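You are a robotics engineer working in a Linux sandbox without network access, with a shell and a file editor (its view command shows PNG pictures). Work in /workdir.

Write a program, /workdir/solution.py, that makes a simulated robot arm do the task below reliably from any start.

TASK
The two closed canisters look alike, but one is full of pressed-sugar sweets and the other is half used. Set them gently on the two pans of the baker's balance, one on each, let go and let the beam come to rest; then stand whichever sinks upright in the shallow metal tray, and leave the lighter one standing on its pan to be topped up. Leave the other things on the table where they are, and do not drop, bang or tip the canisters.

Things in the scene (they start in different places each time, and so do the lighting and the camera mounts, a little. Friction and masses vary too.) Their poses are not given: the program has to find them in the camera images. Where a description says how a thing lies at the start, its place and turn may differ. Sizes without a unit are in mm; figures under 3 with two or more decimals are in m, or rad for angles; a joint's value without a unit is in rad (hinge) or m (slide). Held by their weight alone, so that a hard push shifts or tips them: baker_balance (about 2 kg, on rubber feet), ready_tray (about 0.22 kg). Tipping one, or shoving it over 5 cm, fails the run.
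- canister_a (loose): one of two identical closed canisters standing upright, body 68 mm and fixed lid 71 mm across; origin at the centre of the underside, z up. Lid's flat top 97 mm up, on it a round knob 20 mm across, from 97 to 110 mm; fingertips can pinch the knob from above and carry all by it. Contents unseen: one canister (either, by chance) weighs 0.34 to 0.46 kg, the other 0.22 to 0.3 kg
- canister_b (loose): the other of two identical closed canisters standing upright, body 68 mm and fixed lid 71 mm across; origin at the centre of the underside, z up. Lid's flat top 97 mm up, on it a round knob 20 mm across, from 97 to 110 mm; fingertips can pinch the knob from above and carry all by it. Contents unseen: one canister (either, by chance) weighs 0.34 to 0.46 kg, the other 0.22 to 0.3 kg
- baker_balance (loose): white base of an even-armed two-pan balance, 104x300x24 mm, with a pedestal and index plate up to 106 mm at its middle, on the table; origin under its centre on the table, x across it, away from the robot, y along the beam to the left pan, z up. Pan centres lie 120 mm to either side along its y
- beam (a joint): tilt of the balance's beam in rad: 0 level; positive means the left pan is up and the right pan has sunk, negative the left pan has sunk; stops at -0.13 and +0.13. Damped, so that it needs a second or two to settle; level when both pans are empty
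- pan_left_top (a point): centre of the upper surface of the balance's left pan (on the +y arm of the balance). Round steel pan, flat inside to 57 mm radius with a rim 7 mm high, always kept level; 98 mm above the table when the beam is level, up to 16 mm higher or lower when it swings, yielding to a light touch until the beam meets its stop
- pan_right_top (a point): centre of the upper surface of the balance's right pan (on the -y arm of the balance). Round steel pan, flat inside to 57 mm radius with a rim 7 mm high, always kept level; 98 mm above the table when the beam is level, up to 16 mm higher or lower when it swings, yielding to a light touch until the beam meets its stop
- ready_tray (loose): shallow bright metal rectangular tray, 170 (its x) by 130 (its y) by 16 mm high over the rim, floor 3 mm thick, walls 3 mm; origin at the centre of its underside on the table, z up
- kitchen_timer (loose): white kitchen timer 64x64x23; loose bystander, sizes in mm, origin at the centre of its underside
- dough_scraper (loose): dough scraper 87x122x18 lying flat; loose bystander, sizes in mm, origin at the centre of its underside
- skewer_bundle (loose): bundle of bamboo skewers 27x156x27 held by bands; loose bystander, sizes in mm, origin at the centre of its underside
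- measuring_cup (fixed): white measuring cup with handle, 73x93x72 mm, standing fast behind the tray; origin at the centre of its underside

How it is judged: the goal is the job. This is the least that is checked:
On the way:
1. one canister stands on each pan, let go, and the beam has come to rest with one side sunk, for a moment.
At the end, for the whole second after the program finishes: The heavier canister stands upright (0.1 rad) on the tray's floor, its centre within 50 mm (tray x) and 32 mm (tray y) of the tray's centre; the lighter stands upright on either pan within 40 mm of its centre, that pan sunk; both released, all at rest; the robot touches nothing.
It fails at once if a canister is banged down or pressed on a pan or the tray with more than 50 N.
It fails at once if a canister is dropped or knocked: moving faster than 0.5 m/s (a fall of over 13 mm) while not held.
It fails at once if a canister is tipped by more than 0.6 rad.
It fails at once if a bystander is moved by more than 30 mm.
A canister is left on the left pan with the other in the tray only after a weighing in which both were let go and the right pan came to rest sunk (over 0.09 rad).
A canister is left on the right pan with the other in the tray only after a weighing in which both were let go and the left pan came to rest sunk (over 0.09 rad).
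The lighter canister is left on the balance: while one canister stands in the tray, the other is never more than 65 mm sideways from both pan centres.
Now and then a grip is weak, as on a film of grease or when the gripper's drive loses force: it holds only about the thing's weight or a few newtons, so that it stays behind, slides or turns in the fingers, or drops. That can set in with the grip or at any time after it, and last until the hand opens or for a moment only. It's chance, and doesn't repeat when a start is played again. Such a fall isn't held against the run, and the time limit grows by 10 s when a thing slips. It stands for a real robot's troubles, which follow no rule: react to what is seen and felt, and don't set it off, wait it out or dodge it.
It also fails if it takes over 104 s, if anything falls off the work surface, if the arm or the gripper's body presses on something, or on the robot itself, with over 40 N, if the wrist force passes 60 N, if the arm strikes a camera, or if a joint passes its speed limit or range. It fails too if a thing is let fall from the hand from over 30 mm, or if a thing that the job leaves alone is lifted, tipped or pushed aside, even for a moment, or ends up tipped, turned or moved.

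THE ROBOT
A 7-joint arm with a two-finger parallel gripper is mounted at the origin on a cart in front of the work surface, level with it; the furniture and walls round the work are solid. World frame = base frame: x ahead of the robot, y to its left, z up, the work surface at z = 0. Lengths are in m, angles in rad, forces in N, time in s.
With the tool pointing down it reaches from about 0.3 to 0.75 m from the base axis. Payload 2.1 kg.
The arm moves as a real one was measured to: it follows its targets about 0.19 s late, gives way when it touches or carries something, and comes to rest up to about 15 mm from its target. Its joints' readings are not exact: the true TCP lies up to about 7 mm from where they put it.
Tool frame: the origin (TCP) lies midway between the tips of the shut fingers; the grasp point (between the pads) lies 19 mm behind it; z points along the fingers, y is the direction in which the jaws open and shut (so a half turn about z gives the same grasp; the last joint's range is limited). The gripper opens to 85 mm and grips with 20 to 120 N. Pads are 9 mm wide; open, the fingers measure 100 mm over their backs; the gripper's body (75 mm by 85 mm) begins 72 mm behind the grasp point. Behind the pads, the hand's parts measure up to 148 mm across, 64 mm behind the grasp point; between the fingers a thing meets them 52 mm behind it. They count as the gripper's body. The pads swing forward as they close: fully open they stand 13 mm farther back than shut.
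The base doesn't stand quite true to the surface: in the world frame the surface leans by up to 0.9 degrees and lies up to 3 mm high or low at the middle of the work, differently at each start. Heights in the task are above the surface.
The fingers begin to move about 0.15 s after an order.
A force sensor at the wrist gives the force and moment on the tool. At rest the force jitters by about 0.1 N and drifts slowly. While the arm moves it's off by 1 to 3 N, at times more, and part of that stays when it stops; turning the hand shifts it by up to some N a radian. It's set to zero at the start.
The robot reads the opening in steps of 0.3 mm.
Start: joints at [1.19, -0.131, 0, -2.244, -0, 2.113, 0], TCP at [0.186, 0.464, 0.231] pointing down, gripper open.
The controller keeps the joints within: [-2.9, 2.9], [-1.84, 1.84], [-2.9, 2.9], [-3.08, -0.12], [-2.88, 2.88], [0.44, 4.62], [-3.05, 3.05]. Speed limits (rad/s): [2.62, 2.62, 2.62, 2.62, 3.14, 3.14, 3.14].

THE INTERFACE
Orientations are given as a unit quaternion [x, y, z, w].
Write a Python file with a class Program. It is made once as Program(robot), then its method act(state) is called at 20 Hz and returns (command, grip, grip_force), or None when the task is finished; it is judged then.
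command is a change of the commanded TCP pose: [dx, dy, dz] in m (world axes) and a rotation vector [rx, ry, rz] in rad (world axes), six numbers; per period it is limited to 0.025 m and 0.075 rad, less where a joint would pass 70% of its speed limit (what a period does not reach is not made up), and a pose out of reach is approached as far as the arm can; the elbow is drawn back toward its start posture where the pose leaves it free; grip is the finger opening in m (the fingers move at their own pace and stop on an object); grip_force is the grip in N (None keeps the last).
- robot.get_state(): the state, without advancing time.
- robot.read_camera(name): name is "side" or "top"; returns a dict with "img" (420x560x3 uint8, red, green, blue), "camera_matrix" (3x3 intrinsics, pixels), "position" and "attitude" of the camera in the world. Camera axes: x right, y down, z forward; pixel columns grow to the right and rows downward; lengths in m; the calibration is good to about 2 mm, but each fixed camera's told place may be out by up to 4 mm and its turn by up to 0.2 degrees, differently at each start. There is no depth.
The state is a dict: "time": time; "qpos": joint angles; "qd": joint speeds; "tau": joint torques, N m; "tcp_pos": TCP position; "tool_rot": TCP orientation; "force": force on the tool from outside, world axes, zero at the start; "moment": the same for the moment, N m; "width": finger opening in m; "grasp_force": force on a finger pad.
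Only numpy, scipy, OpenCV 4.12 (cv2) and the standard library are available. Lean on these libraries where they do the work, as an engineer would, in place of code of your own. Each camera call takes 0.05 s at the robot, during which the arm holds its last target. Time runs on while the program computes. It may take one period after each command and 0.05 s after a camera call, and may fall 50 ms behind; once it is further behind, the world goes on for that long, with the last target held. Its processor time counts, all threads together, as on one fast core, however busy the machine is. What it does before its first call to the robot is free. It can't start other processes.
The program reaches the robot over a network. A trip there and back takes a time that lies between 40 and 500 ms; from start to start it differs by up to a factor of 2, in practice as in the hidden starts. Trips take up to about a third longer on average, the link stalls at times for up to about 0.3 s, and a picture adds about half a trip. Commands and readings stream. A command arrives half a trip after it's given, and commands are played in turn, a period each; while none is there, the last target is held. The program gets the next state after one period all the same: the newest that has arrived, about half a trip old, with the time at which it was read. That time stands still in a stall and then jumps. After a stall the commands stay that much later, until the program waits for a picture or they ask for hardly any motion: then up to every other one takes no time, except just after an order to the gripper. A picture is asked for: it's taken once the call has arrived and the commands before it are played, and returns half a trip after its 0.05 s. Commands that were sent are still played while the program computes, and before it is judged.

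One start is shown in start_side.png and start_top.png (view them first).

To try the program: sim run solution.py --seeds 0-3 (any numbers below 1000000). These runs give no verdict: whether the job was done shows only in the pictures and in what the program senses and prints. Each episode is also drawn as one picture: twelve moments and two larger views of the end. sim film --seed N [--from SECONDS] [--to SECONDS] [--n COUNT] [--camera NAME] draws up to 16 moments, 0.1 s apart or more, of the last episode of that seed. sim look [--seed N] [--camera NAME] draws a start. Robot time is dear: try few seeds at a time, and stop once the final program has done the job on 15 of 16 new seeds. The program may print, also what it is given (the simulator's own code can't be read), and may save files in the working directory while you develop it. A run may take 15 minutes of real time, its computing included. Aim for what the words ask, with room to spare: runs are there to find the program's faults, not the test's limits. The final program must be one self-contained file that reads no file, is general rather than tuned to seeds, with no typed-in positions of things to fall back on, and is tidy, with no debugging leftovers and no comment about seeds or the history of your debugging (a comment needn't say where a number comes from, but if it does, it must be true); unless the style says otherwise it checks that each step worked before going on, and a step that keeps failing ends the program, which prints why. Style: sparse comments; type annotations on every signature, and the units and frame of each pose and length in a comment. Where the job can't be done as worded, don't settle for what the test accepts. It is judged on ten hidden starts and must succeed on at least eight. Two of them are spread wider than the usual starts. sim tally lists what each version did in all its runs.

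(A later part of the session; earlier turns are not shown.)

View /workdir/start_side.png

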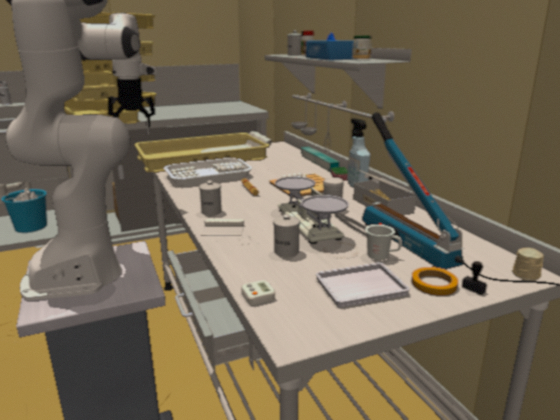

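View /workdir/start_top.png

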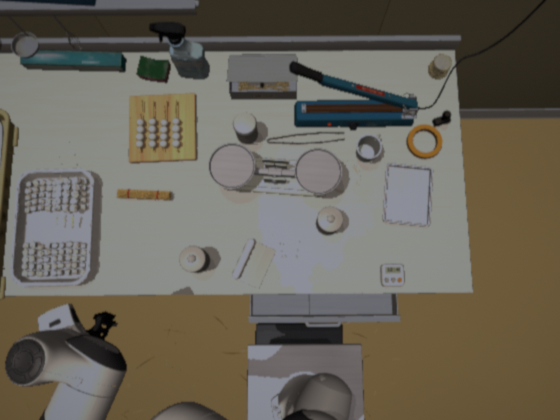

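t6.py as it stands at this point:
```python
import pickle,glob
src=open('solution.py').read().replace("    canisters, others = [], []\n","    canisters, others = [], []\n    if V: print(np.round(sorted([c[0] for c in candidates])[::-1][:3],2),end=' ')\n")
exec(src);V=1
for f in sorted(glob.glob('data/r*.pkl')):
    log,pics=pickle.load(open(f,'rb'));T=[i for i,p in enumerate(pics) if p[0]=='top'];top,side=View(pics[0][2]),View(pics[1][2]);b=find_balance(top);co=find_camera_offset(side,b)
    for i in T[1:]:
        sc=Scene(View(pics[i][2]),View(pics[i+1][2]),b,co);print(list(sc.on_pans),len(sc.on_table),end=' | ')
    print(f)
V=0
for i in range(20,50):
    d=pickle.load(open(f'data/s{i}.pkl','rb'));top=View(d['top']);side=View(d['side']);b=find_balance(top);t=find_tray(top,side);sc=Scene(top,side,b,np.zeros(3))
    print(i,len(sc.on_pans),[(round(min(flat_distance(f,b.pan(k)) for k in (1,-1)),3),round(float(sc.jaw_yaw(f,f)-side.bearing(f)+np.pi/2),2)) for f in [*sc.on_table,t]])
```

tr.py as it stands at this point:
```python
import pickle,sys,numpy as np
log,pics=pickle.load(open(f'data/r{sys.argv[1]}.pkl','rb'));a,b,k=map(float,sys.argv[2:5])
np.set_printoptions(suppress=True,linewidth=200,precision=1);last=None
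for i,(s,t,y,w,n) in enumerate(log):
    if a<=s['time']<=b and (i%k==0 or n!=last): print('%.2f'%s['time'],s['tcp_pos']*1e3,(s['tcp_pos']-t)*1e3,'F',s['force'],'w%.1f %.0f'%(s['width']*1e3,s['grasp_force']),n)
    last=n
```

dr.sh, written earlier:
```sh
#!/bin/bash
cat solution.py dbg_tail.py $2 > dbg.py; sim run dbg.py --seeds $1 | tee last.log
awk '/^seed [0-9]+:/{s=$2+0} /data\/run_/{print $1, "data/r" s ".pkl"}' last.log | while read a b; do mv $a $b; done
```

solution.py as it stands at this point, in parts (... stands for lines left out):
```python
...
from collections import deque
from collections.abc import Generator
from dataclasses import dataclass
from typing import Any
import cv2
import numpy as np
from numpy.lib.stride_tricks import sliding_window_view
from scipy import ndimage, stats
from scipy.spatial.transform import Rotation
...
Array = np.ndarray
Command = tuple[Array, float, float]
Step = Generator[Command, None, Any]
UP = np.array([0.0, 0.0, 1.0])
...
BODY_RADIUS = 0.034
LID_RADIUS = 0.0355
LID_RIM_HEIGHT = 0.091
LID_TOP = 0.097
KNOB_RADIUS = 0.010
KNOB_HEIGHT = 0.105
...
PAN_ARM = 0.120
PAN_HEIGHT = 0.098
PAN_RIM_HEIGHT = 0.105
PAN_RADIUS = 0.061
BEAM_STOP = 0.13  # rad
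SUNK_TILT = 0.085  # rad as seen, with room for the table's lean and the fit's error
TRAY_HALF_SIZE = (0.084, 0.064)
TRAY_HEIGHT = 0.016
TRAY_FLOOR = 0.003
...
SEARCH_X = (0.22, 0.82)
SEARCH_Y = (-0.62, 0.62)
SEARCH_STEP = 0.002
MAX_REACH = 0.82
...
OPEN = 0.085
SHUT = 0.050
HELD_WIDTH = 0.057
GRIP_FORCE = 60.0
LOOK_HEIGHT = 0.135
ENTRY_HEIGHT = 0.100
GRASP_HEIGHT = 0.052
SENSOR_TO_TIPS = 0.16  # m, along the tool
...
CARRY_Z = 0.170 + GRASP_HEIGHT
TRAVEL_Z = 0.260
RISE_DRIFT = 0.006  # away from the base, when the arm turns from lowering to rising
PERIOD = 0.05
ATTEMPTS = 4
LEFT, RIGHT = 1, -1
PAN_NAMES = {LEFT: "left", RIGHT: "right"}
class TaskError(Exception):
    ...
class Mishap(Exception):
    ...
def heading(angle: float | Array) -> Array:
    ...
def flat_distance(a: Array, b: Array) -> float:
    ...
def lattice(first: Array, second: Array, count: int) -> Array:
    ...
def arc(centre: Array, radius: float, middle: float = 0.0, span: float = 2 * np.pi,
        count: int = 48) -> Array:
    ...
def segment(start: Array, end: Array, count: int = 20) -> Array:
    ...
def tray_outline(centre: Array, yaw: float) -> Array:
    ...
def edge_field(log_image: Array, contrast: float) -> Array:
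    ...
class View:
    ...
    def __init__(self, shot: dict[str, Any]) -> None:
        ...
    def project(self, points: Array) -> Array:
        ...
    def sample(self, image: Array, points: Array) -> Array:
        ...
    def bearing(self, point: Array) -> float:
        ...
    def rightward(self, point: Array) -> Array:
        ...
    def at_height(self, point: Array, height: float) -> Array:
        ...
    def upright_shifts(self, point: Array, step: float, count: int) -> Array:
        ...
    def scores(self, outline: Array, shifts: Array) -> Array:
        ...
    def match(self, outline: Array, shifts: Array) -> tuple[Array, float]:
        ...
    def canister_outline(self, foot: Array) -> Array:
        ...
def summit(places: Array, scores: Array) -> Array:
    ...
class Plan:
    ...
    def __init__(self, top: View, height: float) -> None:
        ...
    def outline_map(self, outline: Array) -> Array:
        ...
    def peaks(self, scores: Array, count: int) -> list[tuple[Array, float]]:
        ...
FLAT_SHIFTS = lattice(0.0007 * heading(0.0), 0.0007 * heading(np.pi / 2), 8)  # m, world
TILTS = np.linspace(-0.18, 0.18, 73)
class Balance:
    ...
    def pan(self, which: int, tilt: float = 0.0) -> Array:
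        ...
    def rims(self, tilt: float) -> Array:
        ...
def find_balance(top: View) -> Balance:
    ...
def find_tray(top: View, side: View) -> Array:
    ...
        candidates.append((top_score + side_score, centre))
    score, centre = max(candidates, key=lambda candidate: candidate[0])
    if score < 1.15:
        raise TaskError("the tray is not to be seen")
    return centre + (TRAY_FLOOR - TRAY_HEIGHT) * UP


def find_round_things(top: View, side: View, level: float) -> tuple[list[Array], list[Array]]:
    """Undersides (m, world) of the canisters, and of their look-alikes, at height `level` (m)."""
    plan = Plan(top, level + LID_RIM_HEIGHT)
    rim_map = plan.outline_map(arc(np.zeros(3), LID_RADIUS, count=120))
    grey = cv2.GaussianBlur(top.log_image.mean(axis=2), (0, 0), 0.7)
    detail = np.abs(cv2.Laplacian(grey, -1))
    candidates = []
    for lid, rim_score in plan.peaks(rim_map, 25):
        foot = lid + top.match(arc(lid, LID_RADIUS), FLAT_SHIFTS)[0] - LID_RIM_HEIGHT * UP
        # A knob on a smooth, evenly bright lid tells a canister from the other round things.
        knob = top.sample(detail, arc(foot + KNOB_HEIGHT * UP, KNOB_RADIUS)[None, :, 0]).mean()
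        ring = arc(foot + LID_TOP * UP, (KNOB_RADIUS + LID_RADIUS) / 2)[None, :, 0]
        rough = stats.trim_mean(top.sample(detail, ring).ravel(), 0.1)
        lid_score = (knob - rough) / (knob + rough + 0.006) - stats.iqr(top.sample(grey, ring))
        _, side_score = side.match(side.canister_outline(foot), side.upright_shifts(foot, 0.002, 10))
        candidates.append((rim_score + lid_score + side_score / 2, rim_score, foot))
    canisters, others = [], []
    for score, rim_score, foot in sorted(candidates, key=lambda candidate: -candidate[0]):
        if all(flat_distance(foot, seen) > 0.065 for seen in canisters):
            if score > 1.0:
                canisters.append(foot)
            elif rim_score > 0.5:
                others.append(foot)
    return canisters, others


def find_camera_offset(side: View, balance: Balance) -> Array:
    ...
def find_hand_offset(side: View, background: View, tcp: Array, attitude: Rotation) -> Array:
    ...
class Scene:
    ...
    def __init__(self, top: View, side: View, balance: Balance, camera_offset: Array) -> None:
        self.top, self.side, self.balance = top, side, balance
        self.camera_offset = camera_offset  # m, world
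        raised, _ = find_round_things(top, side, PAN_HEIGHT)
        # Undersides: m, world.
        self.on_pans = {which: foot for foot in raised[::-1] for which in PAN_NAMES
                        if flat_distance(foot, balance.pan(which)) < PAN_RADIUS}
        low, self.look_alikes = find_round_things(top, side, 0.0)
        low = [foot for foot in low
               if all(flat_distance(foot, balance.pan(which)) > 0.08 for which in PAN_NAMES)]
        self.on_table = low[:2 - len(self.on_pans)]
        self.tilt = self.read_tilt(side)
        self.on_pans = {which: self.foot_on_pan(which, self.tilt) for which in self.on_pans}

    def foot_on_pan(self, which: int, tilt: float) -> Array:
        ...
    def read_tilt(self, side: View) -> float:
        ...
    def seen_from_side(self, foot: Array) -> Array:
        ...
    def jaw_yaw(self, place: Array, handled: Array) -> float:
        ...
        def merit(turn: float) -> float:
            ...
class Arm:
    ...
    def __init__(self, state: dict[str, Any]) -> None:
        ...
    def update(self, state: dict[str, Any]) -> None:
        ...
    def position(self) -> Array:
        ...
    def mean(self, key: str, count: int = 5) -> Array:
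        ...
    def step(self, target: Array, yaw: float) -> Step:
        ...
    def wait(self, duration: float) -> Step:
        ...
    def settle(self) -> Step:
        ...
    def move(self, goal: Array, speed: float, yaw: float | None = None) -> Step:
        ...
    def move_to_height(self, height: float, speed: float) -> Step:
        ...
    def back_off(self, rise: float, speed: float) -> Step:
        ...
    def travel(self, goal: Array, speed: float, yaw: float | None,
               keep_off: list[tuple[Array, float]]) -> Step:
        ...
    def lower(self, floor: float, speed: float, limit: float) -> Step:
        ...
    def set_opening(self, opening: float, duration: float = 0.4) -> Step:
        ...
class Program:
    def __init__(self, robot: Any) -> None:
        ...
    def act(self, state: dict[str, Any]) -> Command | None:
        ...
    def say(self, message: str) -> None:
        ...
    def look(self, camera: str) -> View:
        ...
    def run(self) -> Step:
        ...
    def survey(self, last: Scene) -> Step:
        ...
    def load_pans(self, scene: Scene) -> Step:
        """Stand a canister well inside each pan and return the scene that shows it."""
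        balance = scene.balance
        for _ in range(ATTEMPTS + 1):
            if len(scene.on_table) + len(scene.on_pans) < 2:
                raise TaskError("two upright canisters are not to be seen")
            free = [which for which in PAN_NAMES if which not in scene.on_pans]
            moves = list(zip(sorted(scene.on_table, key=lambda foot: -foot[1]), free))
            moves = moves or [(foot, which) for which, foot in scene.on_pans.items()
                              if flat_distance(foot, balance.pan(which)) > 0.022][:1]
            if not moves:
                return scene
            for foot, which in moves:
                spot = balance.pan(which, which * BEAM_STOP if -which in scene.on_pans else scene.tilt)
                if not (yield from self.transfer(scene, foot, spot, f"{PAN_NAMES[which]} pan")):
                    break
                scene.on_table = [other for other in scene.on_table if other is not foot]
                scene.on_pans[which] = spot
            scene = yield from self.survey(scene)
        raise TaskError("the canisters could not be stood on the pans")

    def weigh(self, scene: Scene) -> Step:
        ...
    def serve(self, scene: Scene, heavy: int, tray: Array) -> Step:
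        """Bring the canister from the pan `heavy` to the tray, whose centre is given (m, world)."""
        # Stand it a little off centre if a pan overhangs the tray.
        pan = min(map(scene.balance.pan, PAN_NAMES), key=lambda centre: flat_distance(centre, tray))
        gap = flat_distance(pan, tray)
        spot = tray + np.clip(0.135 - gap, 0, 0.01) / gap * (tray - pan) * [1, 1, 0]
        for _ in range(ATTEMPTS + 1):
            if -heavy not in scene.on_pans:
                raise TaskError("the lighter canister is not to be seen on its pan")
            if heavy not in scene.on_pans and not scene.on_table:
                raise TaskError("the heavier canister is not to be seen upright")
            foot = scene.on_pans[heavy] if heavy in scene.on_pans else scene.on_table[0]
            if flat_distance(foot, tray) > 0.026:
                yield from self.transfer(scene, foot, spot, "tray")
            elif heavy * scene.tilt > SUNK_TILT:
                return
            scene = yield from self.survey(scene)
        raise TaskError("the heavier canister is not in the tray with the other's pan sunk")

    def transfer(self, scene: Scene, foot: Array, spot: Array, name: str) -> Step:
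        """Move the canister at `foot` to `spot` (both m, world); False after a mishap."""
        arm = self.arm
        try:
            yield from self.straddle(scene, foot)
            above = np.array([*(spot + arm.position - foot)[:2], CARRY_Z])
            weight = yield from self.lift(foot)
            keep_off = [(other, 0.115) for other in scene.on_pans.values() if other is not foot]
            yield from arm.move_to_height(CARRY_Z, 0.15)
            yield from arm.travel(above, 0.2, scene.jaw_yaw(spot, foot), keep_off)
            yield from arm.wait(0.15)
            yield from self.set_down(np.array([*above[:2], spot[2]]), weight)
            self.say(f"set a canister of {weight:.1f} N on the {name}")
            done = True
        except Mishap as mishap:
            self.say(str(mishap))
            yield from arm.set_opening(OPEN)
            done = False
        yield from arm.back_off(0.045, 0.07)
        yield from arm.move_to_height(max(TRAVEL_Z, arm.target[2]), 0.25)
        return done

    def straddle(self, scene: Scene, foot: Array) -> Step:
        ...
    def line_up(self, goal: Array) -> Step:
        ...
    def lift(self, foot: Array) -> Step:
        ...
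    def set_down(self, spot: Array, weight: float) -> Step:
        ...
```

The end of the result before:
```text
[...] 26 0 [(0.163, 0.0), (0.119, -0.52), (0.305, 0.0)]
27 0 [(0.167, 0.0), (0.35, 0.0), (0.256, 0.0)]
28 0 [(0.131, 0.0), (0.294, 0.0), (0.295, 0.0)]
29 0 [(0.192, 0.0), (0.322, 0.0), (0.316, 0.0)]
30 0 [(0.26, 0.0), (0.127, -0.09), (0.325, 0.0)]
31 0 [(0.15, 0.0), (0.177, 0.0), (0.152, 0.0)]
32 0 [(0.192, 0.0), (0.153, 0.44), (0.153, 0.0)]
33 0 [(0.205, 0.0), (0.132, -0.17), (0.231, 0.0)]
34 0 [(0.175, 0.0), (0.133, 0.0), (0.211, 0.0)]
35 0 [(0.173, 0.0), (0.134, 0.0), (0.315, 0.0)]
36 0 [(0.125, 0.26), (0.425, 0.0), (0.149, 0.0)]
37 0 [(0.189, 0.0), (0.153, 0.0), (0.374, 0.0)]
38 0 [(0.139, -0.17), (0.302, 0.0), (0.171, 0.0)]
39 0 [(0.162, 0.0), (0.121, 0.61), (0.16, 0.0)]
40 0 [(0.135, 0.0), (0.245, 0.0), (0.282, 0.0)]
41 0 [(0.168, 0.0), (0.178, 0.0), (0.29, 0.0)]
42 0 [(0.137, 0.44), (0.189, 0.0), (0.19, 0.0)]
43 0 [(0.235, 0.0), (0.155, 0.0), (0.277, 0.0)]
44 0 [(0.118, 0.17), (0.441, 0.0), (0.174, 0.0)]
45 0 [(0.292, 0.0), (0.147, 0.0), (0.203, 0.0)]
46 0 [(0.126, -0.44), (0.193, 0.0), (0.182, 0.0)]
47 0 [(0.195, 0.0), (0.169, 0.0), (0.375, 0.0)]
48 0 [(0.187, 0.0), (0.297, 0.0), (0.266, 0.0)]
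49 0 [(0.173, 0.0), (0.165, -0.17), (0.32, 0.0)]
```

```bash
cd /workdir; python3 - <<'E'
s=open('solution.py').read()
def r(a,b):
    global s
    assert a in s,a
    s=s.replace(a,b)
a=s.index("        # Stand it a little off");b=s.index("        for _ in range(ATTEMPTS + 1):\n            if -heavy");s=s[:a]+s[b:]
r('foot, spot, "tray")','foot, tray, "tray")');r("tray) > 0.026","tray) > 0.024")
r('''def find_round_things(top: View, side: View, level: float) -> tuple[list[Array], list[Array]]:
    """Undersides (m, world) of the canisters, and of their look-alikes, at height `level` (m)."""''','''def find_round_things(top: View, side: View, level: float,
                      least_score: float) -> tuple[list[Array], list[Array]]:
    """Undersides (m, world) at height `level` (m): canisters, best first, and look-alikes."""''')
r("if score > 1.0:","if score > least_score:")
r("side, PAN_HEIGHT)","side, PAN_HEIGHT, 0.8)");r("side, 0.0)","side, 0.0, 1.0)")
r("balance.pan(which)) < PAN_RADIUS}","balance.pan(which)) < 0.045}")
r('''    def rims(''','''    def sidestep(self, foot: Array) -> Array:
        """Shift (m, world) away from a pan that crowds a canister on the table at `foot`."""
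        pan = min(map(self.pan, PAN_NAMES), key=lambda centre: flat_distance(centre, foot))
        gap = flat_distance(pan, foot)
        if gap < PAN_RADIUS:
            return np.zeros(3)
        return np.clip(0.125 - gap, 0, 0.01) / gap * (foot - pan) * [1, 1, 0]

    def rims(''')
r('''            yield from arm.move_to_height(CARRY_Z, 0.15)
''','''            sidestep = scene.balance.sidestep(foot)
            if sidestep.any():
                yield from arm.move(arm.target + sidestep + 0.025 * UP, 0.07)
            yield from arm.move_to_height(CARRY_Z, 0.15)
''')
open('solution.py','w').write(s)
E
python3 t6.py | cut -c1-6 | tail -30 | tr '\n' ' '
cat > inj.py <<'E'

# scratch fault injection: 11 mm aim error on first pick, lost hold at table level on the second
_f2=find_hand_offset;N=[0,0]
def find_hand_offset(v,b,t,a):
    N[0]+=1; return _f2(v,b,t,a)+(N[0]==1)*.011*v.rightward(t)*(1 if t[0]>.48 else -1)
_Q=Program
class Program(_Q):
    def lift(s,foot):
        N[1]+=1
        if N[1]==2:
            yield from s.arm.wait(3); raise Mishap('injected: stayed behind')
        return (yield from super().lift(foot))
E
./dr.sh 23 inj.py; ./dr.sh 25 inj.py; ./dr.sh 20; ./dr.sh 39; python3 an.py 23 25 20 39
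```

View /workdir/pics/z.png

```text
20 0 [ 21 0 [ 22 0 [ 23 0 [ 24 0 [ 25 0 [ 26 0 [ 27 0 [ 28 0 [ 29 0 [ 30 0 [ 31 0 [ 32 0 [ 33 0 [ 34 0 [ 35 0 [ 36 0 [ 37 0 [ 38 0 [ 39 0 [ 40 0 [ 41 0 [ 42 0 [ 43 0 [ 44 0 [ 45 0 [ 46 0 [ 47 0 [ 48 0 [ 49 0 [ seed 23: ran (91.24 s, 1.83 s of it while the program computed)
  peaks (forces smoothed over 0.04 s; joint_speed as a share of its limit): {'wrist_N': 7.36, 'joint_speed': 0.36}
  printed:
       hand offset [-5.6  2.  -0. ]
      6.9 s  a fingertip met the lid; moving over
     25.1 s  set a canister of 2.4 N on the left pan
       hand offset [-3.4  2.1 -0. ]
     36.7 s  injected: stayed behind
       hand offset [-3.4  2.1 -0. ]
     62.2 s  set a canister of 4.0 N on the right pan
     66.7 s  the beam rests at +0.125 rad: the right pan has sunk
       hand offset [-3.9  2.2 -0. ]
     85.0 s  set a canister of 4.3 N on the tray
     89.1 s  done: the heavier canister is in the tray, the lighter on the left pan
    data/run_2720690.pkl
seed 23 drawn, picture: /workdir/pics/film_54_23.png
1 run
seed 25: ran (84.77 s, 2.06 s of it while the program computed)
  peaks (forces smoothed over 0.04 s; joint_speed as a share of its limit): {'wrist_N': 7.14, 'joint_speed': 0.39}
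  printed:
       hand offset [-3.8  1.4 -0. ]
     20.6 s  set a canister of 5.6 N on the left pan
       hand offset [-3.8  2.4 -0. ]
     31.9 s  injected: stayed behind
       hand offset [-4.2  2.6 -0. ]
     55.3 s  set a canister of 2.6 N on the right pan
     59.9 s  the beam rests at -0.140 rad: the left pan has sunk
       hand offset [-4.1  1.8 -0. ]
     78.4 s  set a canister of 3.9 N on the tray
     82.7 s  done: the heavier canister is in the tray, the lighter on the right pan
    data/run_2945562.pkl
seed 25 drawn, picture: /workdir/pics/film_55_25.png
1 run
seed 20: ran (66.44 s, 1.81 s of it while the program computed)
  peaks (forces smoothed over 0.04 s; joint_speed as a share of its limit): {'wrist_N': 7.43, 'joint_speed': 0.37}
  printed:
       hand offset [-3.7  1.5 -0. ]
     19.4 s  set a canister of 4.1 N on the left pan
       hand offset [-1.8  1.  -0. ]
     37.0 s  set a canister of 2.5 N on the right pan
     41.3 s  the beam rests at -0.160 rad: the left pan has sunk
       hand offset [-3.3  1.3 -0. ]
     60.1 s  set a canister of 4.1 N on the tray
     64.4 s  done: the heavier canister is in the tray, the lighter on the right pan
    data/run_2897404.pkl
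seed 20 drawn, picture: /workdir/pics/film_56_20.png
1 run
seed 39: ran (67.24 s, 1.69 s of it while the program computed)
  peaks (forces smoothed over 0.04 s; joint_speed as a share of its limit): {'wrist_N': 9.31, 'joint_speed': 0.36}
  printed:
       hand offset [-0.5  0.2 -0. ]
     19.0 s  set a canister of 2.6 N on the left pan
       hand offset [-0.8  0.6 -0. ]
     38.9 s  set a canister of 4.2 N on the right pan
     43.6 s  the beam rests at +0.145 rad: the right pan has sunk
       hand offset [ 0. -0.  0.]
     61.2 s  set a canister of 4.3 N on the tray
     65.2 s  done: the heavier canister is in the tray, the lighter on the left pan
    data/run_2707039.pkl
seed 39 drawn, picture: /workdir/pics/film_57_39.png
1 run
seed 23
  yaw -0.35 descend dF [0.6 1.  5.2]  yaw -0.35 descend dF [0.5 0.5 0.4] touch 3.1 drift 2.6 [0.5 0.8 1.1]
  yaw -0.55 descend dF [0.5 0.4 0.8] touch 0.3 drift 5.7 [0.4 0.8 0.5]
  yaw -0.55 descend dF [0.5 0.5 0.6] touch 3.4 drift 3.3 [0.8 0.6 0.5]
  yaw -0.52 descend dF [0.6 0.5 0.6] touch 4.0 drift 5.8 [0.5 0.5 0.4]
  tilt 0.065 pans {} to tray [178, 532];  tilt -0.130 pans {1: 7} to tray [178];  tilt 0.125 pans {-1: 3, 1: 7} to tray [];  tilt -0.130 pans {1: 7} to tray [5];
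seed 25
  yaw -0.17 descend dF [1.4 0.4 2.1] touch 4.7 drift 2.8 [0.4 0.4 0.9]
  yaw -0.56 descend dF [0.5 0.6 0.6] touch 0.5 drift 6.1 [0.6 0.4 0.7]
  yaw -0.56 descend dF [0.5 0.6 0.4] touch 2.2 drift 2.6 [0.4 0.7 0.4]
  yaw -0.42 descend dF [0.4 0.4 0.6] touch 2.1 drift 6.0 [0.4 0.6 0.9]
  tilt 0.005 pans {} to tray [509, 228];  tilt -0.125 pans {1: 10} to tray [229];  tilt -0.140 pans {1: 11, -1: 6} to tray [];  tilt 0.105 pans {-1: 5} to tray [7];
seed 20
  yaw -0.37 descend dF [0.4 0.4 0.9] close dF [1.1 0.9 3. ] w66.6 touch 2.0 drift 2.5 [0.4 0.4 0.8]
  yaw -0.16 descend dF [0.7 0.3 0.4] close dF [1.  0.5 4.3] w70.1 touch 1.6 drift 2.5 [0.5 0.5 1.2]
  yaw -0.37 descend dF [0.5 0.7 0.7] close dF [1.7 0.6 3.8] w66.9 touch 4.0 drift 6.3 [0.4 0.3 0.4]
  WEAK 28.8 29.3
  tilt -0.060 pans {} to tray [131, 591];  tilt -0.160 pans {-1: 2, 1: 8} to tray [];  tilt 0.135 pans {-1: 4} to tray [14];
seed 39
  yaw -0.34 descend dF [0.4 0.4 0.5] close dF [1.2 0.7 4.7] w66.3 touch 2.4 drift 2.6 [0.5 0.6 0.5]
  yaw -0.03 descend dF [0.5 0.5 0.4] close dF [ 4.2  1.4 15.4] w66.6 touch 4.9 drift 3.5 [0.5 0.6 0.8]
  yaw -0.54 descend dF [0.6 0.4 0.4] close dF [1.9 1.7 7.9] w68.6 touch 3.9 drift 5.3 [0.6 0.5 0.9]
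  WEAK 52.1 52.8
  tilt -0.010 pans {} to tray [435, 192];  tilt 0.145 pans {-1: 1, 1: 6} to tray [];  tilt -0.105 pans {1: 8} to tray [4];
```

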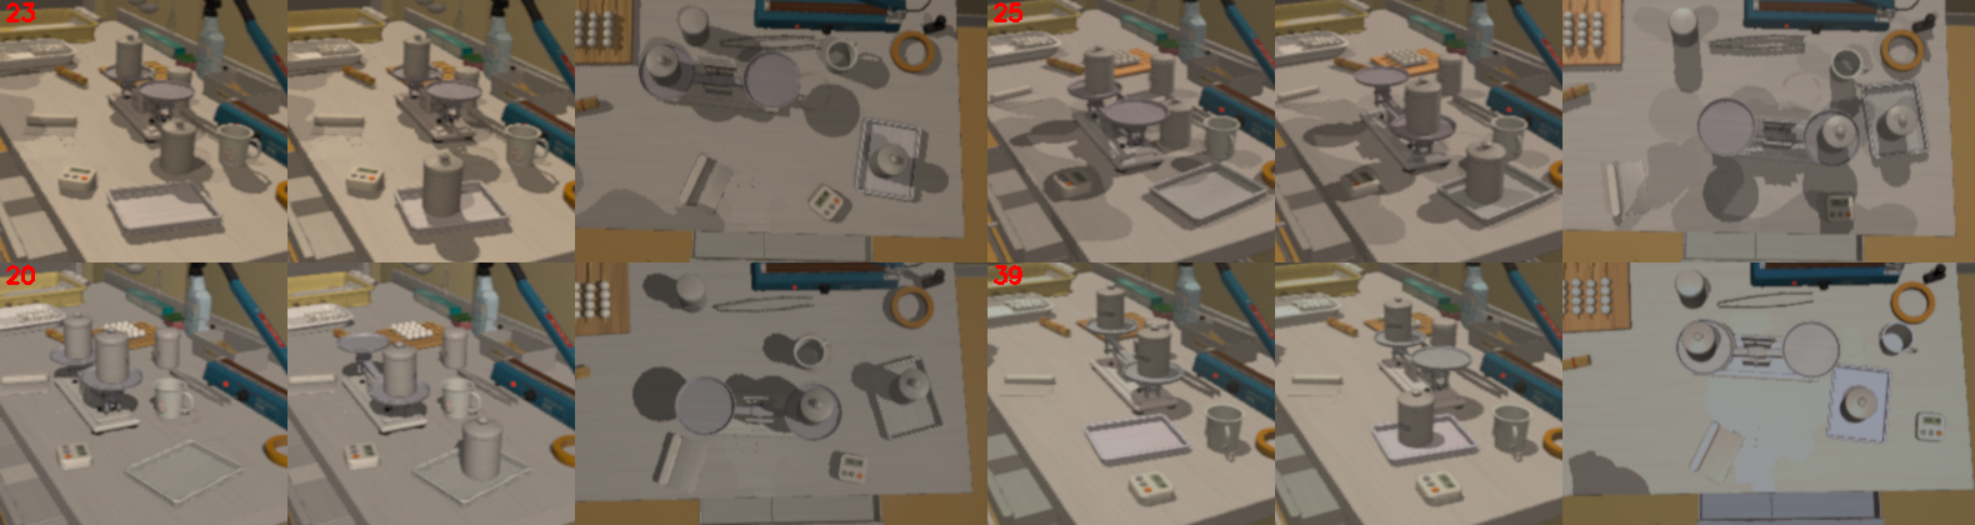

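```bash
cd /workdir; python3 tr.py 20 28.2 30.6 4; python3 tr.py 20 34.5 36 6; python3 tr.py 39 51.4 54.4 4;  python3 tr.py 39 59 60.4 4; cat solution.py | sed -n '1,70p;380,640p'
```

```text
28.38 [ 514.3 -207.3   51.6] [-2.9  2.9  0.6] F [-0.3 -0.3  0.2] w70.1 3 lift/set_opening/settle
28.57 [ 514.3 -207.3   51.6] [-2.8  3.   0.6] F [-0.4 -0.4  0.5] w70.1 3 lift/set_opening/settle
28.77 [ 514.3 -207.2   51.6] [-2.5  2.9 -0.2] F [-0.7 -0.4  0.2] w70.1 3 lift/back_off/move
28.98 [ 514.3 -207.2   51.6] [  1.6   1.3 -10.7] F [-0.4 -0.6  0.5] w70.1 3 lift/back_off/move
29.18 [ 514.4 -207.1   51.6] [  2.8   0.9 -16.1] F [-0.7 -0.4 -0.4] w70.1 3 lift/back_off/move
29.38 [ 516.2 -207.4   56.4] [  4.5   0.6 -21.8] F [-0.7 -0.  -1.8] w67.2 69 lift/back_off/move
29.48 [ 516.7 -207.3   59.4] [  5.    0.7 -19.6] F [-0.5 -0.2 -2.3] w67.2 69 lift/settle
29.57 [ 516.9 -207.    61. ] [  5.3   1.  -18. ] F [-0.5 -0.5 -3.2] w67.2 69 lift/settle
29.77 [ 517.4 -206.9   65.9] [  5.8   1.1 -13.1] F [-1.1 -0.2 -2.4] w67.2 69 lift/settle
29.98 [ 517.4 -206.9   67.7] [  5.8   1.1 -11.3] F [-0.6 -0.3 -2.5] w67.2 69 lift/settle
30.12 [ 517.  -206.7   67.4] [  5.3   1.7 -12.7] F [-1.  -0.1 -2.4] w67.2 69 move
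30.18 [ 516.9 -206.7   67.3] [  4.8   2.8 -15.6] F [-1.  -0.3 -2.8] w67.2 69 move
30.38 [ 516.8 -206.6   67.2] [  2.3   9.3 -32.9] F [-0.7 -0.  -2.6] w67.2 69 move
30.52 [ 515.9 -207.3   69.8] [  0.9  10.1 -35.5] F [-0.6 -0.2 -3.4] w67.2 69 move_to_height/move
30.57 [ 515.6 -208.    72.3] [  0.5   9.4 -36.8] F [-0.9  0.5 -3.3] w67.2 69 move_to_height/move
34.58 [ 476.6 -105.1  180.3] [-5.5  3.2  2.8] F [ 0.1  0.  -2.4] w67.2 69 set_down/lower
34.88 [ 476.6 -105.   174.9] [-5.5  3.3  2.7] F [ 0.2 -0.4 -2.4] w67.2 69 set_down/lower
35.17 [ 476.7 -104.9  169.5] [-5.5  3.4  2.7] F [ 0.1 -0.4 -2.4] w67.2 69 set_down/lower
35.33 [ 476.9 -104.9  167.6] [-5.2  3.3  2.6] F [-0.6  0.2  0.8] w67.2 69 set_down/move_to_height/move
35.38 [ 477.3 -105.   167.6] [-4.9  3.3  2.7] F [-0.6 -0.1  1.1] w67.2 69 set_down/settle
35.48 [ 477.6 -105.1  167.6] [-4.5  3.2  2.6] F [-0.9  0.2  1.4] w67.2 69 set_down/settle
35.77 [ 478.1 -105.1  167.5] [-4.   3.1  2.6] F [-0.5  0.2  1.3] w67.2 69 set_down/settle
35.98 [ 478.1 -105.1  167.5] [-4.   3.1  2.6] F [-0.8 -0.   1.6] w67.2 69 set_down/set_opening
51.46 [ 602.3 -105.3  133.4] [0.3 1.6 1.7] F [0.3 0.  2.5] w66.6 62 lift/set_opening/settle
51.56 [ 601.9 -105.2  132.8] [-0.   1.7  1.2] F [ 0.1 -0.   0.3] w68.6 11 lift/set_opening/settle
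51.76 [ 601.8 -104.9  132.6] [-0.1  2.   1. ] F [ 0.1 -0.1  0.3] w68.6 10 lift/set_opening/settle
51.96 [ 601.8 -105.   132.6] [-0.2  1.9  1. ] F [ 0.1 -0.1  0.7] w68.6 10 lift/set_opening/settle
52.06 [ 601.8 -104.9  132.6] [0.2 1.9 0.2] F [ 0.3 -0.   0.6] w68.6 10 lift/back_off/move
52.15 [ 601.8 -104.9  132.6] [ 2.2  1.5 -4.6] F [-0.  -0.2  0.8] w68.6 10 lift/back_off/move
52.36 [ 601.8 -104.9  132.6] [  5.7   0.9 -13.1] F [0.5 0.1 0.4] w68.6 10 lift/back_off/move
52.56 [ 601.9 -105.   133. ] [  5.9   0.9 -17.2] F [ 0.2 -0.1 -1.3] w68.6 10 lift/back_off/move
52.76 [ 603.  -104.7  136.6] [  7.    1.2 -24.5] F [-0.6  0.3 -0.8] w68.6 7 lift/back_off/move
52.96 [ 603.5 -104.7  142.2] [  7.4   1.1 -31.9] F [-0.  -0.2 -2.1] w66.0 69 lift/back_off/move
53.16 [ 602.7 -105.   149.4] [  6.6   0.8 -35.7] F [ 0.5 -0.2 -3. ] w66.0 69 lift/back_off/move
53.36 [ 600.8 -104.2  161. ] [  4.7   1.6 -28.7] F [ 0.5 -0.  -3.2] w66.0 69 lift/back_off/move
53.41 [ 600.6 -104.   164.1] [  4.5   1.8 -25.5] F [ 0.9  0.3 -2.7] w66.0 69 lift/settle
53.56 [ 600.1 -103.4  172.3] [  4.    2.5 -17.3] F [-0.1 -0.  -3.6] w66.0 69 lift/settle
53.76 [ 598.6 -103.   174.9] [  2.5   2.8 -14.8] F [ 0.3 -0.  -4.2] w66.0 69 lift/settle
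53.96 [ 598.2 -103.1  174.8] [  2.2   2.7 -14.9] F [ 0.2  0.3 -4.2] w66.0 69 lift/settle
54.06 [ 598.2 -103.1  174.8] [  2.1   2.7 -16.3] F [ 0.2  0.3 -4.2] w66.0 69 move_to_height/move
54.16 [ 598.2 -103.1  174.8] [  2.1   2.7 -25.1] F [ 0.2 -0.  -4.1] w66.0 69 move_to_height/move
54.36 [ 598.2 -103.1  174.8] [  2.1   2.8 -45.8] F [ 0.3  0.4 -4.4] w66.0 69 move_to_height/move
59.15 [ 483.7 -213.3   57.1] [-8.2  5.2  0.9] F [ 0.   0.1 -4.3] w66.0 69 set_down/lower
59.35 [ 484.3 -213.6   56.5] [-7.6  4.8  3.9] F [-0.7  0.4 -0.9] w66.0 69 set_down/lower
59.50 [ 484.7 -213.8   56.4] [-7.2  4.7  5.6] F [-1.3  0.4  0.6] w66.0 69 set_down/move_to_height/move
59.56 [ 484.9 -213.9   56.4] [-7.   4.6  5.6] F [-1.3  0.5  1. ] w66.0 69 set_down/settle
59.76 [ 485.5 -214.1   56.3] [-6.5  4.3  5.5] F [-1.6  0.9  2.9] w66.0 69 set_down/settle
59.95 [ 485.6 -214.2   56.3] [-6.3  4.2  5.5] F [-1.8  0.8  3.2] w66.0 69 set_down/settle
60.16 [ 485.6 -214.2   56.3] [-6.3  4.2  5.5] F [-1.8  0.7  3.4] w66.0 69 set_down/settle
60.21 [ 485.6 -214.2   56.3] [-6.3  4.2  5.5] F [-1.9  0.5  3.3] w66.0 69 set_down/set_opening
60.36 [ 485.6 -214.2   56.3] [-6.3  4.2  5.5] F [-1.9  0.7  3.3] w66.0 69 set_down/set_opening
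"""Weigh two canisters on the baker's balance and stand the heavier one in the tray.

Unless a comment says otherwise, lengths are in m, angles in rad, forces in N and
times in s, and positions and directions are in the world (base) frame.
"""

from collections import deque
from collections.abc import Generator
from dataclasses import dataclass
from typing import Any

import cv2
import numpy as np
from numpy.lib.stride_tricks import sliding_window_view
from scipy import ndimage, stats
from scipy.spatial.transform import Rotation

cv2.setNumThreads(1)

Array = np.ndarray
Command = tuple[Array, float, float]
Step = Generator[Command, None, Any]

UP = np.array([0.0, 0.0, 1.0])

# Canister: m, heights above its underside.
BODY_RADIUS = 0.034
LID_RADIUS = 0.0355
LID_RIM_HEIGHT = 0.091
LID_TOP = 0.097
KNOB_RADIUS = 0.010
KNOB_HEIGHT = 0.105

# Balance and tray: m, heights above the table.
PAN_ARM = 0.120
PAN_HEIGHT = 0.098
PAN_RIM_HEIGHT = 0.105
PAN_RADIUS = 0.061
BEAM_STOP = 0.13  # rad
SUNK_TILT = 0.085  # rad as seen, with room for the table's lean and the fit's error
TRAY_HALF_SIZE = (0.084, 0.064)
TRAY_HEIGHT = 0.016
TRAY_FLOOR = 0.003

# The part of the table that is searched: m, world.
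SEARCH_X = (0.22, 0.82)
SEARCH_Y = (-0.62, 0.62)
SEARCH_STEP = 0.002
MAX_REACH = 0.82

# Hand: openings in m; heights in m, of the TCP above a canister's underside.
OPEN = 0.085
SHUT = 0.050
HELD_WIDTH = 0.057
GRIP_FORCE = 60.0
LOOK_HEIGHT = 0.135
ENTRY_HEIGHT = 0.100
GRASP_HEIGHT = 0.052
SENSOR_TO_TIPS = 0.16  # m, along the tool

# Motion: m, world.
CARRY_Z = 0.170 + GRASP_HEIGHT
TRAVEL_Z = 0.260
RISE_DRIFT = 0.006  # away from the base, when the arm turns from lowering to rising

PERIOD = 0.05
ATTEMPTS = 4
LEFT, RIGHT = 1, -1
PAN_NAMES = {LEFT: "left", RIGHT: "right"}

            *((thing, 0.025) for thing in self.look_alikes if flat_distance(thing, place) > 0.075)]

        def merit(turn: float) -> float:
            finger = 0.055 * heading(across + turn)
            gaps = [flat_distance(place + sign * finger, centre) - radius
                    for centre, radius in discs for sign in (-1, 1)]
            return min(0.028, *gaps) - 0.005 * abs(turn)

        return across + max(np.radians(np.arange(-55, 56, 5)), key=merit)


class Arm:
    """Motions as generators of commands; `state` is renewed before each command."""

    def __init__(self, state: dict[str, Any]) -> None:
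        self.state = state
        self.recent = deque([state], maxlen=5)
        self.target = np.array(state["tcp_pos"], float)  # m, world
        jaw = Rotation.from_quat(state["tool_rot"]).apply([0, 1, 0])
        self.yaw = float(np.arctan2(jaw[1], jaw[0]))  # commanded jaw direction, from world x
        self.opening = OPEN
        self.holding = False

    def update(self, state: dict[str, Any]) -> None:
        self.state = state
        if state["time"] > self.recent[-1]["time"]:
            self.recent.append(state)

    @property
    def position(self) -> Array:
        """The TCP as read: m, world."""
        return np.asarray(self.state["tcp_pos"])

    def mean(self, key: str, count: int = 5) -> Array:
        return np.mean([state[key] for state in self.recent][-count:], axis=0)

    def step(self, target: Array, yaw: float) -> Step:
        """One command toward a TCP position (m, world) and jaw direction."""
        if self.holding and self.state["width"] < HELD_WIDTH:
            raise Mishap("the canister slipped out of the fingers")
        command = np.array([*(target - self.target), 0.0, 0.0, yaw - self.yaw])
        self.target, self.yaw = target, yaw
        yield command, self.opening, GRIP_FORCE

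    def wait(self, duration: float) -> Step:
        for _ in range(round(duration / PERIOD)):
            yield from self.step(self.target, self.yaw)

    def settle(self) -> Step:
        """Wait for fresh readings in which the arm and the fingers are still."""
        yield from self.wait(PERIOD)
        start = self.state["time"]
        while self.state["time"] < start + 2.0:
            yield from self.wait(PERIOD)
            motion = np.ptp([[*state["tcp_pos"], state["width"]] for state in self.recent], axis=0)
            if self.state["time"] > start + 0.55 and motion.max() < 0.0008:
                return

    def move(self, goal: Array, speed: float, yaw: float | None = None) -> Step:
        """Glide to a TCP position (m, world) at a mean speed (m/s) of at most `speed`."""
        start, start_yaw = self.target, self.yaw
        turn = 0.0 if yaw is None else yaw - start_yaw
        distance = np.linalg.norm(goal - start)
        duration = max(distance / speed, 2.2 * np.sqrt(distance), abs(turn) / 0.7, PERIOD)
        for phase in np.linspace(0, 1, int(np.ceil(duration / PERIOD)) + 1)[1:]:
            share = phase ** 2 * (3 - 2 * phase)
            yield from self.step(start + share * (goal - start), start_yaw + share * turn)

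    def move_to_height(self, height: float, speed: float) -> Step:
        """Move vertically to a TCP height (m, world)."""
        yield from self.move(np.array([*self.target[:2], height]), speed)

    def back_off(self, rise: float, speed: float) -> Step:
        """Rise straight up by `rise` (m) after a descent, countering the arm's drift."""
        outward = heading(np.arctan2(self.target[1], self.target[0]))
        top = self.target + rise * UP - RISE_DRIFT * outward
        yield from self.move(top - (rise - 0.014) * UP, speed)
        yield from self.move(top, speed)

    def travel(self, goal: Array, speed: float, yaw: float | None,
               keep_off: list[tuple[Array, float]]) -> Step:
        """Move to `goal` (m, world) round the base and round discs given as (centre, radius)."""
        for centre, radius in [(np.zeros(3), 0.32), *keep_off]:
            line = np.linspace(self.target, goal, 50)
            gaps = np.linalg.norm((line - centre)[:, :2], axis=1)
            if gaps.min() < min(radius, gaps[0], gaps[-1]) - 0.005:
                nearest = line[gaps.argmin()]
                aside = np.cross(goal - self.target, UP) / flat_distance(goal, self.target)
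                ways = [np.array([*centre[:2], nearest[2]]) + sign * 1.2 * radius * aside
                        for sign in (-1, 1)]
                via = min(ways, key=lambda way: (not 0.33 < np.hypot(*way[:2]) < 0.72,
                                                 flat_distance(way, nearest)))
                yield from self.move(via, speed)
        yield from self.move(goal, speed, yaw)

    def lower(self, floor: float, speed: float, limit: float) -> Step:
        """Descend to a target height (m, world); True if the upward force passed `limit` first."""
        while self.target[2] > floor:
            if self.mean("force", 2)[2] > limit:
                return True
            read_at = self.state["time"]
            yield from self.step(self.target - speed * PERIOD * UP, self.yaw)
            while self.state["time"] == read_at:  # the link has stalled: don't press on blindly
                yield from self.wait(PERIOD)
        return False

    def set_opening(self, opening: float, duration: float = 0.4) -> Step:
        """Ease the fingers to an opening (m)."""
        self.holding = False
        for value in np.linspace(self.opening, opening, round(duration / PERIOD)):
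            self.opening = float(value)
            yield from self.wait(PERIOD)
        yield from self.settle()


class Program:
    def __init__(self, robot: Any) -> None:
        self.robot = robot
        self.arm = Arm(robot.get_state())
        self.park = np.array([*self.arm.target[:2], TRAVEL_Z])  # m, world; clear of both views
        self.job = self.run()

    def act(self, state: dict[str, Any]) -> Command | None:
        self.arm.update(state)
        try:
            return next(self.job, None)
        except TaskError as error:
            self.say(f"stopped: {error}")
            return None

    def say(self, message: str) -> None:
        print(f"{self.arm.state['time']:5.1f} s  {message}")

    def look(self, camera: str) -> View:
        return View(self.robot.read_camera(camera))

    def run(self) -> Step:
        top, side = self.look("top"), self.look("side")
        balance, tray = find_balance(top), find_tray(top, side)
        scene = Scene(top, side, balance, find_camera_offset(side, balance))
        scene = yield from self.load_pans(scene)
        heavy = yield from self.weigh(scene)
        yield from self.serve(scene, heavy, tray)
        self.say(f"done: the heavier canister is in the tray, the lighter on the {PAN_NAMES[-heavy]} pan")

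    def survey(self, last: Scene) -> Step:
        """Take the arm out of the way and return the scene as it is now."""
        yield from self.arm.travel(self.park, 0.36, None, [])
        yield from self.arm.wait(0.2)
        return Scene(self.look("top"), self.look("side"), last.balance, last.camera_offset)

    def load_pans(self, scene: Scene) -> Step:
        """Stand a canister well inside each pan and return the scene that shows it."""
        balance = scene.balance
        for _ in range(ATTEMPTS + 1):
            if len(scene.on_table) + len(scene.on_pans) < 2:
                raise TaskError("two upright canisters are not to be seen")
            free = [which for which in PAN_NAMES if which not in scene.on_pans]
            moves = list(zip(sorted(scene.on_table, key=lambda foot: -foot[1]), free))
            moves = moves or [(foot, which) for which, foot in scene.on_pans.items()
                              if flat_distance(foot, balance.pan(which)) > 0.022][:1]
            if not moves:
                return scene
            for foot, which in moves:
                spot = balance.pan(which, which * BEAM_STOP if -which in scene.on_pans else scene.tilt)
                if not (yield from self.transfer(scene, foot, spot, f"{PAN_NAMES[which]} pan")):
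                    break
                scene.on_table = [other for other in scene.on_table if other is not foot]
                scene.on_pans[which] = spot
            scene = yield from self.survey(scene)
        raise TaskError("the canisters could not be stood on the pans")

    def weigh(self, scene: Scene) -> Step:
        """Watch the beam until it rests with one side sunk, and return that pan."""
        for _ in range(8):
            yield from self.arm.wait(0.4)
            before, scene.tilt = scene.tilt, scene.read_tilt(self.look("side"))
            if abs(scene.tilt) > SUNK_TILT and abs(scene.tilt - before) < 0.012:
                scene.on_pans = {which: scene.foot_on_pan(which, scene.tilt) for which in PAN_NAMES}
                heavy = RIGHT if scene.tilt > 0 else LEFT
                self.say(f"the beam rests at {scene.tilt:+.3f} rad: the {PAN_NAMES[heavy]} pan has sunk")
                return heavy
        raise TaskError("the beam does not come to rest with one side sunk")

    def serve(self, scene: Scene, heavy: int, tray: Array) -> Step:
        """Bring the canister from the pan `heavy` to the tray, whose centre is given (m, world)."""
        for _ in range(ATTEMPTS + 1):
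            if -heavy not in scene.on_pans:
                raise TaskError("the lighter canister is not to be seen on its pan")
            if heavy not in scene.on_pans and not scene.on_table:
                raise TaskError("the heavier canister is not to be seen upright")
            foot = scene.on_pans[heavy] if heavy in scene.on_pans else scene.on_table[0]
            if flat_distance(foot, tray) > 0.024:
                yield from self.transfer(scene, foot, tray, "tray")
            elif heavy * scene.tilt > SUNK_TILT:
                return
            scene = yield from self.survey(scene)
        raise TaskError("the heavier canister is not in the tray with the other's pan sunk")

    def transfer(self, scene: Scene, foot: Array, spot: Array, name: str) -> Step:
        """Move the canister at `foot` to `spot` (both m, world); False after a mishap."""
        arm = self.arm
        try:
            yield from self.straddle(scene, foot)
            above = np.array([*(spot + arm.position - foot)[:2], CARRY_Z])
            weight = yield from self.lift(foot)
            keep_off = [(other, 0.115) for other in scene.on_pans.values() if other is not foot]
            sidestep = scene.balance.sidestep(foot)
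            if sidestep.any():
                yield from arm.move(arm.target + sidestep + 0.025 * UP, 0.07)
            yield from arm.move_to_height(CARRY_Z, 0.15)
            yield from arm.travel(above, 0.2, scene.jaw_yaw(spot, foot), keep_off)
            yield from arm.wait(0.15)
            yield from self.set_down(np.array([*above[:2], spot[2]]), weight)
            self.say(f"set a canister of {weight:.1f} N on the {name}")
            done = True
        except Mishap as mishap:
            self.say(str(mishap))
            yield from arm.set_opening(OPEN)
            done = False
        yield from arm.back_off(0.045, 0.07)
        yield from arm.move_to_height(max(TRAVEL_Z, arm.target[2]), 0.25)
        return done

    def straddle(self, scene: Scene, foot: Array) -> Step:
        """Bring the open fingers down on either side of the canister at `foot` (m, world)."""
        arm = self.arm
        aim = scene.seen_from_side(foot)
        yield from arm.travel(np.array([*aim[:2], TRAVEL_Z]), 0.36, scene.jaw_yaw(foot, foot), [])
        yield from arm.move(aim + LOOK_HEIGHT * UP, 0.15)
        yield from arm.settle()
        view = self.look("side")
        yield from arm.wait(PERIOD)
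        attitude = Rotation.from_quat(arm.state["tool_rot"])
        aim = aim - find_hand_offset(view, scene.side, arm.position, attitude)
        jaw = heading(arm.yaw)
        for _ in range(ATTEMPTS):
            yield from self.line_up(aim + ENTRY_HEIGHT * UP)
            force, moment = arm.mean("force"), arm.mean("moment")
            limit = force[2] + 3.0
            blocked = yield from arm.lower(foot[2] + GRASP_HEIGHT, 0.035, limit)
            if not blocked:
                yield from arm.settle()
                if arm.mean("force")[2] < limit:
                    return
            # A fingertip stands on the lid: the moment about the tips tells which.
            push = arm.mean("force", 2) - force
            twist = arm.mean("moment", 2) - moment + np.cross(SENSOR_TO_TIPS * UP, push)
            aim = aim + 0.005 * np.sign(np.cross(UP, twist) @ jaw) * jaw
            self.say("a fingertip met the lid; moving over")
            yield from arm.move_to_height(foot[2] + LOOK_HEIGHT, 0.15)
            yield from arm.settle()
        raise Mishap("the fingers do not pass the lid")

    def line_up(self, goal: Array) -> Step:
        """Go to a TCP position (m, world) and work off the arm's sideways resting error."""
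        arm = self.arm
        for _ in range(ATTEMPTS):
            yield from arm.move(np.array([*(arm.target + goal - arm.position)[:2], goal[2]]), 0.07)
            yield from arm.settle()
            error = goal - arm.position
```

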